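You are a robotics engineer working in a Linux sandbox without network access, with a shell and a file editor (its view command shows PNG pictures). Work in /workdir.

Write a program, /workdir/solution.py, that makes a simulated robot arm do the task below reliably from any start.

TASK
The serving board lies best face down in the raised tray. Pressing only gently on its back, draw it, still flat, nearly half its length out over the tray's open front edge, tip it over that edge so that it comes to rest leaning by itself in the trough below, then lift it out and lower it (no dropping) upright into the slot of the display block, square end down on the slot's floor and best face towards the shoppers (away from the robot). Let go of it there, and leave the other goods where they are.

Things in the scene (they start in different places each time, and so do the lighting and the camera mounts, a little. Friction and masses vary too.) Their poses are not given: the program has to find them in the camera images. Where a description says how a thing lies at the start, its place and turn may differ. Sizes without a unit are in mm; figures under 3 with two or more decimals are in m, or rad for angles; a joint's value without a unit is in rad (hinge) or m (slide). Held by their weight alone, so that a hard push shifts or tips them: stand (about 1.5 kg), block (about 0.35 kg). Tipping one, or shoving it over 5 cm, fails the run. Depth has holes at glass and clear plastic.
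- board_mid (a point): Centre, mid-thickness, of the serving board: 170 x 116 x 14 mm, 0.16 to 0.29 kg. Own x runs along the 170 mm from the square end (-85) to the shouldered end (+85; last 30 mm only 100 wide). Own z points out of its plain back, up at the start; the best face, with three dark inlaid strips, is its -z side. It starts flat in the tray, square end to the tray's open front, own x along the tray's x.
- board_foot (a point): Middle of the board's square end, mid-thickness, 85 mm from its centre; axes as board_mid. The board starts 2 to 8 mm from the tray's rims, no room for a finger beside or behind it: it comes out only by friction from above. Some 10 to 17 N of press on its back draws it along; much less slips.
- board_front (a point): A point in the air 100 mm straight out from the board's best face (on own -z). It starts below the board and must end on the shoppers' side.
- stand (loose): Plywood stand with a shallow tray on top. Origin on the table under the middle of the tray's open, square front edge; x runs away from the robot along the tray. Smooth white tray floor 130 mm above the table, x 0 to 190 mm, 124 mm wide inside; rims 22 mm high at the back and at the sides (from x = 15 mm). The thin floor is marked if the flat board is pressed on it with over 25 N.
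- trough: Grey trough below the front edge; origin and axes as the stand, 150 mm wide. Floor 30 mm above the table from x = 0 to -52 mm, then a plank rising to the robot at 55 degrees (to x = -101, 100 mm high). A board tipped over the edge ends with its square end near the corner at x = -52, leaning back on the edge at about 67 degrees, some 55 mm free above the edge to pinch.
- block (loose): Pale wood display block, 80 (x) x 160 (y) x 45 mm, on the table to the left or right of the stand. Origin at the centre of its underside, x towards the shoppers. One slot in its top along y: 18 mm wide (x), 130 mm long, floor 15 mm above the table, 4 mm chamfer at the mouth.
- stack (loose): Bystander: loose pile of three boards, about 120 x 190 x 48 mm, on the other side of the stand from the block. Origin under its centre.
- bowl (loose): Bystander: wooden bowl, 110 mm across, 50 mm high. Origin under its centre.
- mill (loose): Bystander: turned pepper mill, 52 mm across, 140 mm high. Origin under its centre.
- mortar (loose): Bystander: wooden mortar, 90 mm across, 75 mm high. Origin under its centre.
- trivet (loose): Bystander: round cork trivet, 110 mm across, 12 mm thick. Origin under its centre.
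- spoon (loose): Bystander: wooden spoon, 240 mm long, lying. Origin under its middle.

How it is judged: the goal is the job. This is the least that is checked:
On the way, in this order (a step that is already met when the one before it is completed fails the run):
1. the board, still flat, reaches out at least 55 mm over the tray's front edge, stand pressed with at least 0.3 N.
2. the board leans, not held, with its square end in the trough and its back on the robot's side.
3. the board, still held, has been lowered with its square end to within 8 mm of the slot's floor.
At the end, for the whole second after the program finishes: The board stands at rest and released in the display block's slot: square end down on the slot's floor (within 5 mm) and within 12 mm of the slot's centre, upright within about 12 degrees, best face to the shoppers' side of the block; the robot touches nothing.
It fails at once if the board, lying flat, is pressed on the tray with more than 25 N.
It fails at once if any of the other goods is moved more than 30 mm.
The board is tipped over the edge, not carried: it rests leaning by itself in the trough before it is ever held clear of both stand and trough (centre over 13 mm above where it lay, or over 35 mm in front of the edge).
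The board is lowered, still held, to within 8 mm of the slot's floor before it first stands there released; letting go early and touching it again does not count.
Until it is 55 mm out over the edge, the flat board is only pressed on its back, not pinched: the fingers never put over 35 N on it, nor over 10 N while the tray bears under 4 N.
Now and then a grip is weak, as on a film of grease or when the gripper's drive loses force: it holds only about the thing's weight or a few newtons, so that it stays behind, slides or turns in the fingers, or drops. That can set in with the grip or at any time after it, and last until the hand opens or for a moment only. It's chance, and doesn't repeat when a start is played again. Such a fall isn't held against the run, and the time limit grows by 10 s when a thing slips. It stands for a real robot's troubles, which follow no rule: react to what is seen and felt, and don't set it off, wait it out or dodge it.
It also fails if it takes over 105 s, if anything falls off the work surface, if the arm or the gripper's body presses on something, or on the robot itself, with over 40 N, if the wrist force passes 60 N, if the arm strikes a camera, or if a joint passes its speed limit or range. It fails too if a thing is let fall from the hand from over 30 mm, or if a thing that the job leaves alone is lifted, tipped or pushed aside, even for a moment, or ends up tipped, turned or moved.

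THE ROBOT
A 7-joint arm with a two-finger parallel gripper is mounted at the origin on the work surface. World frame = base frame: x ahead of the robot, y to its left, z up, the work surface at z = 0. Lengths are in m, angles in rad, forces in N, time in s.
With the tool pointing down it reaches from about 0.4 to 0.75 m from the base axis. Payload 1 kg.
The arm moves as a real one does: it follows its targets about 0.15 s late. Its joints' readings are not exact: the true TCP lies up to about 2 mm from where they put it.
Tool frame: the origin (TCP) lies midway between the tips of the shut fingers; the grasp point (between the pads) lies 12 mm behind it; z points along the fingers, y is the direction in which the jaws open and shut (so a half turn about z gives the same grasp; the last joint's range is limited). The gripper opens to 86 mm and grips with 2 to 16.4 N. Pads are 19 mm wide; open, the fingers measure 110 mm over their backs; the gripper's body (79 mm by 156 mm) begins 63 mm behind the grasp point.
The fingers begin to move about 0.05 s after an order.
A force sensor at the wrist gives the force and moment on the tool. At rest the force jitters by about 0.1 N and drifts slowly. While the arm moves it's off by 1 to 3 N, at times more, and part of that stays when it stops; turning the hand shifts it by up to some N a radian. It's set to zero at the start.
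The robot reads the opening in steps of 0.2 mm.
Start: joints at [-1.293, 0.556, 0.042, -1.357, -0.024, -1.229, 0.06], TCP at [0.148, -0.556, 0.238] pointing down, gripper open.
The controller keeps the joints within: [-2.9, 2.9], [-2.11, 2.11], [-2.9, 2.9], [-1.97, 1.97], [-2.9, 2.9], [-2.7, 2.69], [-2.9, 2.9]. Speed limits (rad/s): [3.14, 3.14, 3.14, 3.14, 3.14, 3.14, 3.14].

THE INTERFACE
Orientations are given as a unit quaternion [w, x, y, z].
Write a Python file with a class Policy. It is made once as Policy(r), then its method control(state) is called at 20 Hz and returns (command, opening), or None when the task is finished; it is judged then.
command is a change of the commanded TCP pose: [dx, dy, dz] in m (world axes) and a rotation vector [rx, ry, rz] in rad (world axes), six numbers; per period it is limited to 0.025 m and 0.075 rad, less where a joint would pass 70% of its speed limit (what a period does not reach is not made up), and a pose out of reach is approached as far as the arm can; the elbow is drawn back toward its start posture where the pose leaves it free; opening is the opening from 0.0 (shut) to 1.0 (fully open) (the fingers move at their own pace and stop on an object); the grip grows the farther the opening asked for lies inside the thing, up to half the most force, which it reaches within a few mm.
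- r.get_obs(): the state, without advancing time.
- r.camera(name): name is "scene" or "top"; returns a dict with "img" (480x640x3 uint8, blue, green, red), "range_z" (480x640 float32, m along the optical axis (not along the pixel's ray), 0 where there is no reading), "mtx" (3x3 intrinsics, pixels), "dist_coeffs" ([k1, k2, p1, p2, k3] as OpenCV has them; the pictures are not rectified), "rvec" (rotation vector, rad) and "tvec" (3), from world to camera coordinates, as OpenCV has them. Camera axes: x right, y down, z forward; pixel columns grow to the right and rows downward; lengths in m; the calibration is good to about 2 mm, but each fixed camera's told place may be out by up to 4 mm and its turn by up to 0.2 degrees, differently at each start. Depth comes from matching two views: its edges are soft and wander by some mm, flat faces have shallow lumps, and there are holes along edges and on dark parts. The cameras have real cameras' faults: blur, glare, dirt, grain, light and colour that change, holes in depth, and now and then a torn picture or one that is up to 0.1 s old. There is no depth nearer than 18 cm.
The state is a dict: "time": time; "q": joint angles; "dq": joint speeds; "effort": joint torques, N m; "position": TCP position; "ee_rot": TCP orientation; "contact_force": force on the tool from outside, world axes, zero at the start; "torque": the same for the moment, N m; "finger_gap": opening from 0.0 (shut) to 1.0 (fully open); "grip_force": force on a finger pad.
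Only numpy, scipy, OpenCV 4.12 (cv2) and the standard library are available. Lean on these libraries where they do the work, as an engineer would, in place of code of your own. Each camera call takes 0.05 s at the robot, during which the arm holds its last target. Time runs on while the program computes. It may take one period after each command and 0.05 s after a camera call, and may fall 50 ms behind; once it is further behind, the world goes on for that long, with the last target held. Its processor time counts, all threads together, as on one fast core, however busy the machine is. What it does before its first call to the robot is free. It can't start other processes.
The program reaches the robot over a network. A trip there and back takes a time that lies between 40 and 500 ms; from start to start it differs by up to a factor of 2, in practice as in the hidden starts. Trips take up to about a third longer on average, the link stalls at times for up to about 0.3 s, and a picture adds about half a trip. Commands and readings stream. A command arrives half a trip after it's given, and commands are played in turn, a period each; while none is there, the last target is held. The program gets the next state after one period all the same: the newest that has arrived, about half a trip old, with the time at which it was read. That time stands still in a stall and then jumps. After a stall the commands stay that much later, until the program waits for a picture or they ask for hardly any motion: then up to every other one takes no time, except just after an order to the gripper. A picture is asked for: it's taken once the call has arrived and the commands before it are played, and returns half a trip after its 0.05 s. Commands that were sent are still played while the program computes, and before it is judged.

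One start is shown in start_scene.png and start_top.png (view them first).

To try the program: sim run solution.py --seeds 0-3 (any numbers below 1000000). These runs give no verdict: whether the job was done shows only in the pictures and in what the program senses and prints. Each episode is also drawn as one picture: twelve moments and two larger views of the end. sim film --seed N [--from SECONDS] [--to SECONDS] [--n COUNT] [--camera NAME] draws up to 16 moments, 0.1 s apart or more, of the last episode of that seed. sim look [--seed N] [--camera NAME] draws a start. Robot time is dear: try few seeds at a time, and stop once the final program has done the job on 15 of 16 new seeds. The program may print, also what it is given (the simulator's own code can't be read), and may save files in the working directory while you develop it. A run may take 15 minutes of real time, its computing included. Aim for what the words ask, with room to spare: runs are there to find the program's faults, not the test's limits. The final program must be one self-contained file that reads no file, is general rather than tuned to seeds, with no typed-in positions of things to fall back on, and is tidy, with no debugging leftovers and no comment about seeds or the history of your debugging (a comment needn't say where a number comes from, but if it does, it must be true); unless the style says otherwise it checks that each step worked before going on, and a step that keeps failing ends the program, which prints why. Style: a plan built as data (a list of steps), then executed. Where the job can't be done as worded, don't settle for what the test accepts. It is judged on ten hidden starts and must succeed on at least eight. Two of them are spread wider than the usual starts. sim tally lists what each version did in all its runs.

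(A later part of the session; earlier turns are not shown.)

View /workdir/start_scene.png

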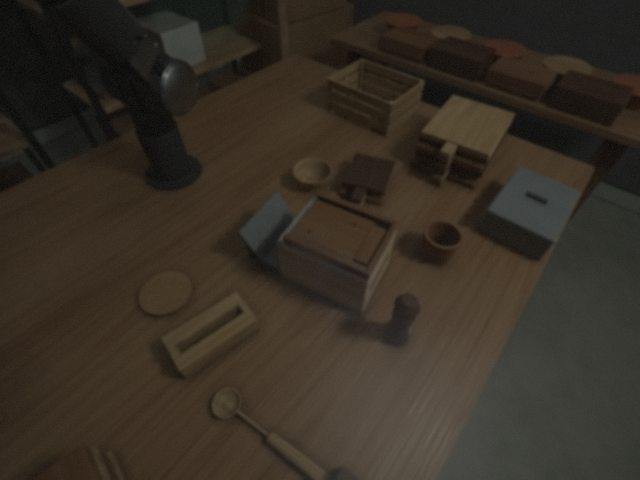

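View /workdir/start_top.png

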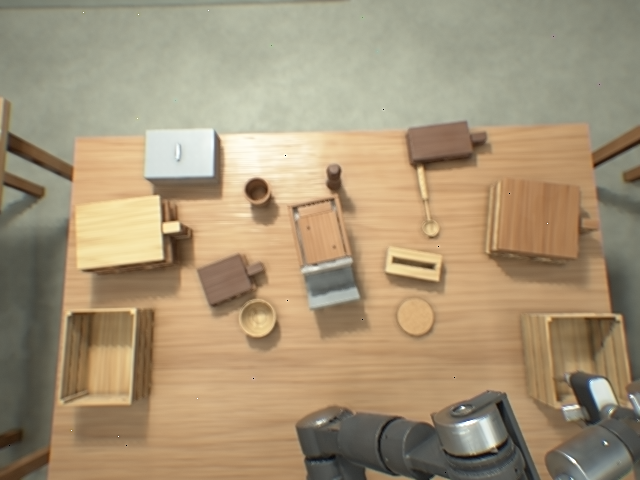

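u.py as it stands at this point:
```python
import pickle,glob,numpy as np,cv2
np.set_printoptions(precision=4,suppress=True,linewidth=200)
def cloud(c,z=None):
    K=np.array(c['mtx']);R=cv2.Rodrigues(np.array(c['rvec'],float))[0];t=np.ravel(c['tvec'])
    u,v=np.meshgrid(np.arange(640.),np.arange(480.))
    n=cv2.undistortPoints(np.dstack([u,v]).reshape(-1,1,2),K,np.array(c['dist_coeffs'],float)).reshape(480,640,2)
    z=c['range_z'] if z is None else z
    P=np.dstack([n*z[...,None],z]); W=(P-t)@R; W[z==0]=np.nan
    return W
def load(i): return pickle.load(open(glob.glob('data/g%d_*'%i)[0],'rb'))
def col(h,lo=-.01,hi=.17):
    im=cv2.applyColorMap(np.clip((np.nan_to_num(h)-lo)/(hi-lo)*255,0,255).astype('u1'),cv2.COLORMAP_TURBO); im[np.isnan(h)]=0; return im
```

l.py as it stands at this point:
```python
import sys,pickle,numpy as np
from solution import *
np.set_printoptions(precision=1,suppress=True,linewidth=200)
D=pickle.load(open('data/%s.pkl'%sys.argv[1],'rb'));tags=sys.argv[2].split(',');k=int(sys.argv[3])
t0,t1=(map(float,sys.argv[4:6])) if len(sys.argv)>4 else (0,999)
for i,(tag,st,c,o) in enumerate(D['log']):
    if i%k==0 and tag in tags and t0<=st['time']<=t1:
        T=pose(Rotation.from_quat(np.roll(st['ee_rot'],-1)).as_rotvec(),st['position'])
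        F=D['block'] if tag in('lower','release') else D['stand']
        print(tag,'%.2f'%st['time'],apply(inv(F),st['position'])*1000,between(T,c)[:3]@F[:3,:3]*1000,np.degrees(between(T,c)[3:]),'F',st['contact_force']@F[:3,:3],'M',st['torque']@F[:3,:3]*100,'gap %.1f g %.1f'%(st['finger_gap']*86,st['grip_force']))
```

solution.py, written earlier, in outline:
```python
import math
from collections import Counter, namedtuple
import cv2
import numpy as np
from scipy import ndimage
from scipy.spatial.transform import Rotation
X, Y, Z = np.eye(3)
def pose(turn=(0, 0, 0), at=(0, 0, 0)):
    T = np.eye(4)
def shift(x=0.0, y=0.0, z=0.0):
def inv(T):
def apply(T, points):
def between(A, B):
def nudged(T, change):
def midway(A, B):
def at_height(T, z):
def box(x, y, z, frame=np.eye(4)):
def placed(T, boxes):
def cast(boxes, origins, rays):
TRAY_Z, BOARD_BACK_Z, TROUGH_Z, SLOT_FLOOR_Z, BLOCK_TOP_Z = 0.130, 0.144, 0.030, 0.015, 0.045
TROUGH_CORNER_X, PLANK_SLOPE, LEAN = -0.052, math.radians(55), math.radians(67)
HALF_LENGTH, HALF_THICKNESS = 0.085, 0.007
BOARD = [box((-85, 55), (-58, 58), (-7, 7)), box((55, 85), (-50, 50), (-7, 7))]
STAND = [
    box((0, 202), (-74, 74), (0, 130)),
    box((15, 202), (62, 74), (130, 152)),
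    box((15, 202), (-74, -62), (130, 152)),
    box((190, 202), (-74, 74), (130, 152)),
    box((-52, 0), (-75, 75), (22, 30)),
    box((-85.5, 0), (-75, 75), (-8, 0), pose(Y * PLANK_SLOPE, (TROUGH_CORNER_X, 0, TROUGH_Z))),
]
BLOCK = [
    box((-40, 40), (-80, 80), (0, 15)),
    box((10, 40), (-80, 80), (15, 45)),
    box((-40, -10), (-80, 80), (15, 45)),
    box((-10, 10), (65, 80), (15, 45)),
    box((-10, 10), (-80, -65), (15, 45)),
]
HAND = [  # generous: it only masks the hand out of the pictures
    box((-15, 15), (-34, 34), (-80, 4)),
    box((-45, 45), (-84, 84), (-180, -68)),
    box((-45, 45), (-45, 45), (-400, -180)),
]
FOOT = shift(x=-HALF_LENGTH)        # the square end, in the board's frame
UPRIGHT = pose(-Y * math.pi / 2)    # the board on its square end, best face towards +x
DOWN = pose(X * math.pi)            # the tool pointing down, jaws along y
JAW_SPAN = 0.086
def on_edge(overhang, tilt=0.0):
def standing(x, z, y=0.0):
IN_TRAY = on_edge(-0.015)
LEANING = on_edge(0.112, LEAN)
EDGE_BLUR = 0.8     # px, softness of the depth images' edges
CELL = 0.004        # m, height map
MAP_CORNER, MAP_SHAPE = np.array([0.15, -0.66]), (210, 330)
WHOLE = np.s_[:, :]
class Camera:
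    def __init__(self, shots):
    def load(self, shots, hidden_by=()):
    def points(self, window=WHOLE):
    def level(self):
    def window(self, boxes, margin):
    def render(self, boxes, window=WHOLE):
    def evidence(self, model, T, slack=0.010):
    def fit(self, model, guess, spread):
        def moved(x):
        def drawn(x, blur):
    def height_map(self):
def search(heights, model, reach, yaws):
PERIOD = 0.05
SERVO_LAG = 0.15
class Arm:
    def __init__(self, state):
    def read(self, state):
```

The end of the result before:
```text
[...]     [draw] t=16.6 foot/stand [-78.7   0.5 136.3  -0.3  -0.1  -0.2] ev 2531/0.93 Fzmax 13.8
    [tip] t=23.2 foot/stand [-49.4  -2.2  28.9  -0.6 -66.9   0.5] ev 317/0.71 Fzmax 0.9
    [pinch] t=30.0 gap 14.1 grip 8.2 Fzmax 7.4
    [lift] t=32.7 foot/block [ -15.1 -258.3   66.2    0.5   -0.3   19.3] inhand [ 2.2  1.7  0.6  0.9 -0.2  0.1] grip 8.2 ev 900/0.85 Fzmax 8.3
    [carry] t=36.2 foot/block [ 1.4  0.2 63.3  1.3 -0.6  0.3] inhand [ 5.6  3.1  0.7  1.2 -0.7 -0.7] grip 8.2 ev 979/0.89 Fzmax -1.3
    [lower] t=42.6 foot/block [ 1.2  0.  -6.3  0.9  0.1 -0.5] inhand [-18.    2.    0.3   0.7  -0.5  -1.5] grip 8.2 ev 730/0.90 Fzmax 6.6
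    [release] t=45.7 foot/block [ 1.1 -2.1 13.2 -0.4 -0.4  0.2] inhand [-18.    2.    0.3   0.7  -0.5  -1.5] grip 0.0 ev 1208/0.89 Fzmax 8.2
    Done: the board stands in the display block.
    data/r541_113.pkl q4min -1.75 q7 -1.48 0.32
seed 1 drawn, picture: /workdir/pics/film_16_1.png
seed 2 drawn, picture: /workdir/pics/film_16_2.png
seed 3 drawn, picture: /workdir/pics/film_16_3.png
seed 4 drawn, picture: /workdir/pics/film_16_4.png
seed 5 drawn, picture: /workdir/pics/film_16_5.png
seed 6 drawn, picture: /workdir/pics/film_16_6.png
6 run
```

```bash
cd /workdir; cat > vl.py <<'E'
import sys,pickle,numpy as np
from solution import *
from u import col
rows=[]
for f in sys.argv[2:]:
    D=pickle.load(open('data/%s.pkl'%f,'rb'));c=Camera.__new__(Camera);c.__dict__=D['cam'];r=[]
    for L in [L for L in D['looks'] if L['tag'] in sys.argv[1].split(',')][:4]:
        B=L['board'] if L['board'] is not None else L['g'][len(L['g'])//2]
        w=c.window(placed(B,BOARD),0);cy,cx=[(s.start+s.stop)//2 for s in w];w=np.s_[cy-65:cy+55,cx-40:cx+40]
        up=lambda x:cv2.resize(x,None,fx=3,fy=3,interpolation=0)
        m=c.render(placed(B,BOARD),w);d0=np.median(m[np.isfinite(m)])
        im=L['img'][w].astype('f4');im=np.clip(im*120/im.mean(),0,255).astype('u1')
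        for x in(im,col(np.where(L['valid'][w],L['depth'][w],np.nan),d0-.2,d0+.2)):
            x=up(x)
            for k,cl in((np.isfinite(m),(255,255,255)),(~L['usable'][w],(255,0,255))): cv2.drawContours(x,cv2.findContours(up(k.astype('u1')),0,1)[0],-1,cl,1)
            r.append(x)
    r+= [r[0]*0]*(8-len(r));rows.append(np.hstack(r))
cv2.imwrite('pics/a.png',np.vstack(rows))
E
python3 vl.py lift,carry,lower,release r538_-12 r541_113 r532_-80 r529_53; for f in r538_-12 r541_113 r532_-80 r529_53 r471_-85; do python3 l.py $f lower 1 | tail -1; done; python3 l.py r532_-80 draw 3 9.5 13;python3 l.py r541_113 pinch,lift 3 28.5 32
```

View /workdir/pics/a.png

```text
lower 42.57 [ -0.6  -3.4 147.4] [-0.4  2.6 -3.5] [-0.6  0.3 -0. ] F [2.7 2.4 2.6] M [15.9 -1.9  2.3] gap 13.9 g 8.2
lower 41.91 [  2.1  -2.7 145.7] [-0.6  2.4 -4.7] [-0.6  0.3 -0. ] F [-2.8 -3.   6.6] M [-14.9  43.4 -15.6] gap 14.1 g 8.2
lower 43.74 [ -0.9   0.2 145.5] [-1.1  3.8 -3.9] [ 0.5 -0.1  0. ] F [-1.3  1.8  6.7] M [42.2 34.8 -1. ] gap 14.1 g 8.2
lower 42.62 [  0.4  -1.5 144.9] [-1.   3.7 -4. ] [-0.5  0.3  0.1] F [-3.5  2.8  8.1] M [-12.7  50.4   6.3] gap 14.1 g 8.2
lower 42.33 [ -2.8   0.4 143.5] [-0.7  4.1 -5. ] [ 0.6 -0.1  0. ] F [-0.5  1.9  8.5] M [38.2 24.6 -4.9] gap 14.1 g 8.2
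draw 9.62 [135.4   0.1 146.3] [-1.4  3.6 -5.7] [0.2 0.6 0. ] F [-0.2  0.7 -0. ] M [ 0.3 -0.6 -0.7] gap 0.5 g 0.0
draw 9.79 [135.5  -0.  145.6] [-1.5  3.6 -5.5] [0.2 0.6 0. ] F [-0.1  0.7  0.3] M [ 1.7 -0.3 -0.3] gap 0.5 g 0.0
draw 9.93 [135.5  -0.  145.1] [-1.6  3.7 -5.6] [0.2 0.6 0. ] F [-0.2  0.6  0.1] M [ 2.  -0.7 -0.5] gap 0.5 g 0.0
draw 10.09 [135.5  -0.  144.4] [-1.7  3.7 -5.7] [0.2 0.6 0.1] F [-0.   0.6  0.2] M [ 0.6 -0.8 -0.5] gap 0.5 g 0.0
draw 10.24 [135.5  -0.  144.3] [-1.8  3.7 -6.2] [0.2 0.6 0. ] F [-0.4  0.8  1.5] M [ 3.8  6.8 -0.2] gap 0.5 g 0.7
draw 10.38 [135.5  -0.1 144.2] [-3.1  3.7 -6.6] [0.2 0.7 0. ] F [-1.1  1.4  3.9] M [ 8.8 17.7  0.1] gap 0.5 g 1.8
draw 10.54 [135.5  -0.1 144.1] [-5.2  3.7 -6.8] [0.3 0.7 0. ] F [-1.3  1.1  6.7] M [14.3 24.8 -0. ] gap 0.5 g 3.4
draw 10.68 [135.5  -0.1 144.1] [-7.6  3.7 -7.1] [0.3 0.7 0. ] F [-1.9  1.3  8. ] M [15.  33.8  1.3] gap 0.5 g 4.1
draw 10.83 [135.5  -0.1 144.1] [-10.4   3.8  -7.2] [0.3 0.8 0. ] F [-1.6  1.5 12.2] M [21.7 29.7  0.2] gap 0.5 g 6.1
draw 10.99 [135.5  -0.1 144. ] [-12.4   3.8  -6.9] [0.4 1.  0. ] F [-0.9  2.  19.2] M [30.6 27.  -0.2] gap 0.5 g 9.6
draw 11.14 [135.5  -0.1 144.1] [-16.    3.8  -6.6] [0.4 1.4 0. ] F [ 1.3  1.9 17.8] M [ 26.  -21.3  -0.3] gap 0.5 g 8.9
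draw 11.27 [135.4  -0.1 144.1] [-20.1   3.8  -6.5] [0.5 1.7 0. ] F [ 4.   1.6 16.3] M [ 22.3 -76.3  -0.2] gap 0.5 g 8.1
draw 11.41 [134.2  -0.3 144.1] [-23.3   4.   -6.4] [0.5 1.9 0. ] F [ 5.1  1.4 15.3] M [  15.8 -101.2   -1.5] gap 0.5 g 7.5
draw 11.58 [130.5  -0.8 144.1] [-24.1   4.6  -6.3] [0.5 1.8 0.1] F [ 5.5  1.1 14.1] M [  10.1 -100.4   -1.7] gap 0.5 g 7.3
draw 11.72 [126.7  -1.  144.1] [-24.9   5.   -6.2] [0.6 1.8 0.1] F [ 5.3  1.2 14.5] M [  6.8 -98.4  -2.1] gap 0.5 g 7.1
draw 11.89 [121.4  -1.2 144.1] [-24.1   5.3  -6.1] [0.6 1.8 0.1] F [ 4.9  0.6 13.9] M [  4.9 -95.4  -1.5] gap 0.5 g 6.9
draw 12.02 [117.6  -1.2 144.1] [-24.8   5.4  -6.1] [0.6 1.7 0.1] F [ 4.8  0.8 13.6] M [  3.2 -95.2  -2.2] gap 0.5 g 6.9
draw 12.18 [112.8  -1.1 144.1] [-24.5   5.5  -6.1] [0.6 1.7 0.1] F [ 4.9  1.  13.4] M [  2.7 -94.3  -1.4] gap 0.5 g 6.8
draw 12.34 [107.7  -1.  144.1] [-23.9   5.5  -6.1] [0.6 1.7 0.1] F [ 4.9  0.6 13.4] M [  1.7 -92.8  -0.6] gap 0.5 g 6.7
draw 12.49 [103.2  -0.9 144.1] [-23.9   5.5  -6. ] [0.6 1.7 0. ] F [ 5.   0.1 13.2] M [  1.  -92.6  -0.3] gap 0.5 g 6.6
draw 12.63 [ 99.   -0.7 144.1] [-24.1   5.5  -6. ] [0.6 1.7 0. ] F [ 4.8  0.2 13.4] M [  0.5 -91.1  -0.8] gap 0.5 g 6.6
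draw 12.78 [ 94.4  -0.6 144.1] [-24.1   5.4  -6. ] [0.6 1.7 0. ] F [ 4.8  0.9 13.2] M [ -0.3 -91.6  -1.5] gap 0.5 g 6.6
draw 12.94 [ 89.7  -0.4 144.1] [-23.9   5.3  -6. ] [0.6 1.7 0. ] F [ 4.6  0.5 13.4] M [  0.1 -91.   -0.8] gap 0.5 g 6.5
pinch 28.64 [  6.7  -0.4 167.7] [ -3.2   3.5 -12.9] [-0.4 -0.   0.2] F [-2.4 -2.8  0.7] M [ -7.7 -15.5  -8.6] gap 37.9 g 0.0
pinch 28.79 [  5.   -0.4 163.7] [ -3.2   3.5 -13.1] [-0.4  0.1  0.2] F [-2.2 -2.6  0.4] M [ -7.9 -16.5  -9.1] gap 37.9 g 0.0
pinch 28.95 [  3.5  -0.5 159.7] [ -2.1   3.6 -10.6] [-0.5  0.1  0.2] F [-2.4 -2.3  0.4] M [ -6.8 -16.4  -9.2] gap 37.9 g 0.0
pinch 29.10 [  2.   -0.5 156.2] [-0.7  3.6 -7.1] [-0.5  0.2  0.2] F [-2.1 -2.8  0.1] M [ -8.3 -15.8  -9.8] gap 37.9 g 0.0
pinch 29.25 [  1.1  -0.5 154.3] [ 0.3  3.6 -5.2] [-0.5  0.2  0.2] F [-2.4 -3.   0.6] M [ -7.8 -15.6  -9.9] gap 37.9 g 0.0
pinch 29.39 [  1.1  -0.6 154.3] [ 0.2  3.7 -5.1] [-0.5  0.3  0.2] F [-2.1 -2.7  0.5] M [ -7.5 -17.2  -9. ] gap 37.9 g 0.0
pinch 29.55 [  1.   -0.6 154.2] [ 0.4  3.7 -5.1] [-0.5  0.2  0.2] F [-2.2 -2.8  0.8] M [ -8.3 -16.1  -8.9] gap 21.0 g 0.0
pinch 29.71 [  1.5  -0.6 153.5] [-0.2  3.7 -4.4] [-0.5  0.3  0.2] F [ 0.1 -2.8  4.5] M [ -4.4 -26.7 -14.1] gap 14.1 g 8.2
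pinch 29.85 [  1.5  -0.7 153.5] [-0.2  3.7 -4.3] [-0.5  0.3  0.2] F [ 1.1 -2.6  7. ] M [ -2.5 -24.  -14.8] gap 14.1 g 8.2
lift 29.99 [  1.5  -0.7 153.5] [-0.1  3.8 -4.1] [-0.5  0.3  0.2] F [ 1.3 -2.3  7.7] M [  0.2 -27.1 -15.9] gap 14.1 g 8.2
lift 30.15 [  1.4  -0.7 153.5] [-0.1  3.8 -1. ] [-0.4  0.3  0.2] F [ 1.6 -2.2  8. ] M [  0.6 -30.5 -16.2] gap 14.1 g 8.2
lift 30.29 [  1.4  -0.7 153.6] [-0.   3.8  2.6] [-0.5  0.3  0.2] F [ 1.3 -2.1  7.7] M [ -0.8 -34.2 -15.4] gap 14.1 g 8.2
lift 30.46 [  1.3  -0.6 153.6] [-0.1  3.7  3.7] [-0.4  0.1  0.2] F [ 1.  -2.6  4.6] M [ -6.  -50.  -12.5] gap 14.1 g 8.2
lift 30.60 [ -0.   -0.6 154.4] [-0.8  3.3  5.4] [-0.1 -1.6  0.2] F [-0.6 -2.9 -0.5] M [ -9.5 -79.1  -9. ] gap 14.1 g 8.3
lift 30.75 [ -0.6  -0.4 155.7] [-4.   2.5  8.6] [ 0.5 -4.6  0.2] F [-0.5 -2.8 -0.8] M [ -8.4 -72.8 -10.4] gap 14.1 g 8.3
lift 30.84 [ -1.   -0.5 157.7] [-8.7  1.7 12.7] [ 1.1 -7.9  0.2] F [-1.8 -2.7 -1.7] M [ -6.6 -33.4  -9. ] gap 14.1 g 8.1
lift 31.06 [ -4.6  -1.2 165.8] [-10.6   1.4  11.3] [ 1.4 -8.8  0.1] F [-2.6 -3.  -0.6] M [ -7.1 -20.5 -10.6] gap 14.1 g 8.1
lift 31.18 [ -7.1  -1.6 168.3] [-13.6   0.9  15.2] [  1.7 -10.7   0.1] F [-2.2 -3.2 -1.9] M [ -7.3 -28.  -10.4] gap 14.1 g 8.1
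lift 31.35 [-12.8  -2.5 175.9] [-12.7   1.   13.3] [  1.6 -10.1   0.1] F [-2.5 -2.5 -2. ] M [ -6.1 -18.2 -11.1] gap 14.1 g 8.1
lift 31.51 [-19.   -3.5 183.5] [-9.8  1.5  9.6] [ 1.2 -8.3  0. ] F [-2.6 -3.4 -2. ] M [ -7.2 -10.  -11.9] gap 14.1 g 8.1
lift 31.64 [-23.9  -4.3 189.5] [-6.1  2.1  5.1] [ 0.7 -5.9  0. ] F [-2.5 -2.6 -1.8] M [ -6.6  -4.  -10.9] gap 14.1 g 8.1
lift 31.80 [-28.8  -5.1 195.2] [-1.2  2.9 -0.6] [ 0.  -2.7  0. ] F [-2.9 -2.7 -1.5] M [ -5.6   2.4 -12.2] gap 14.1 g 8.2
```

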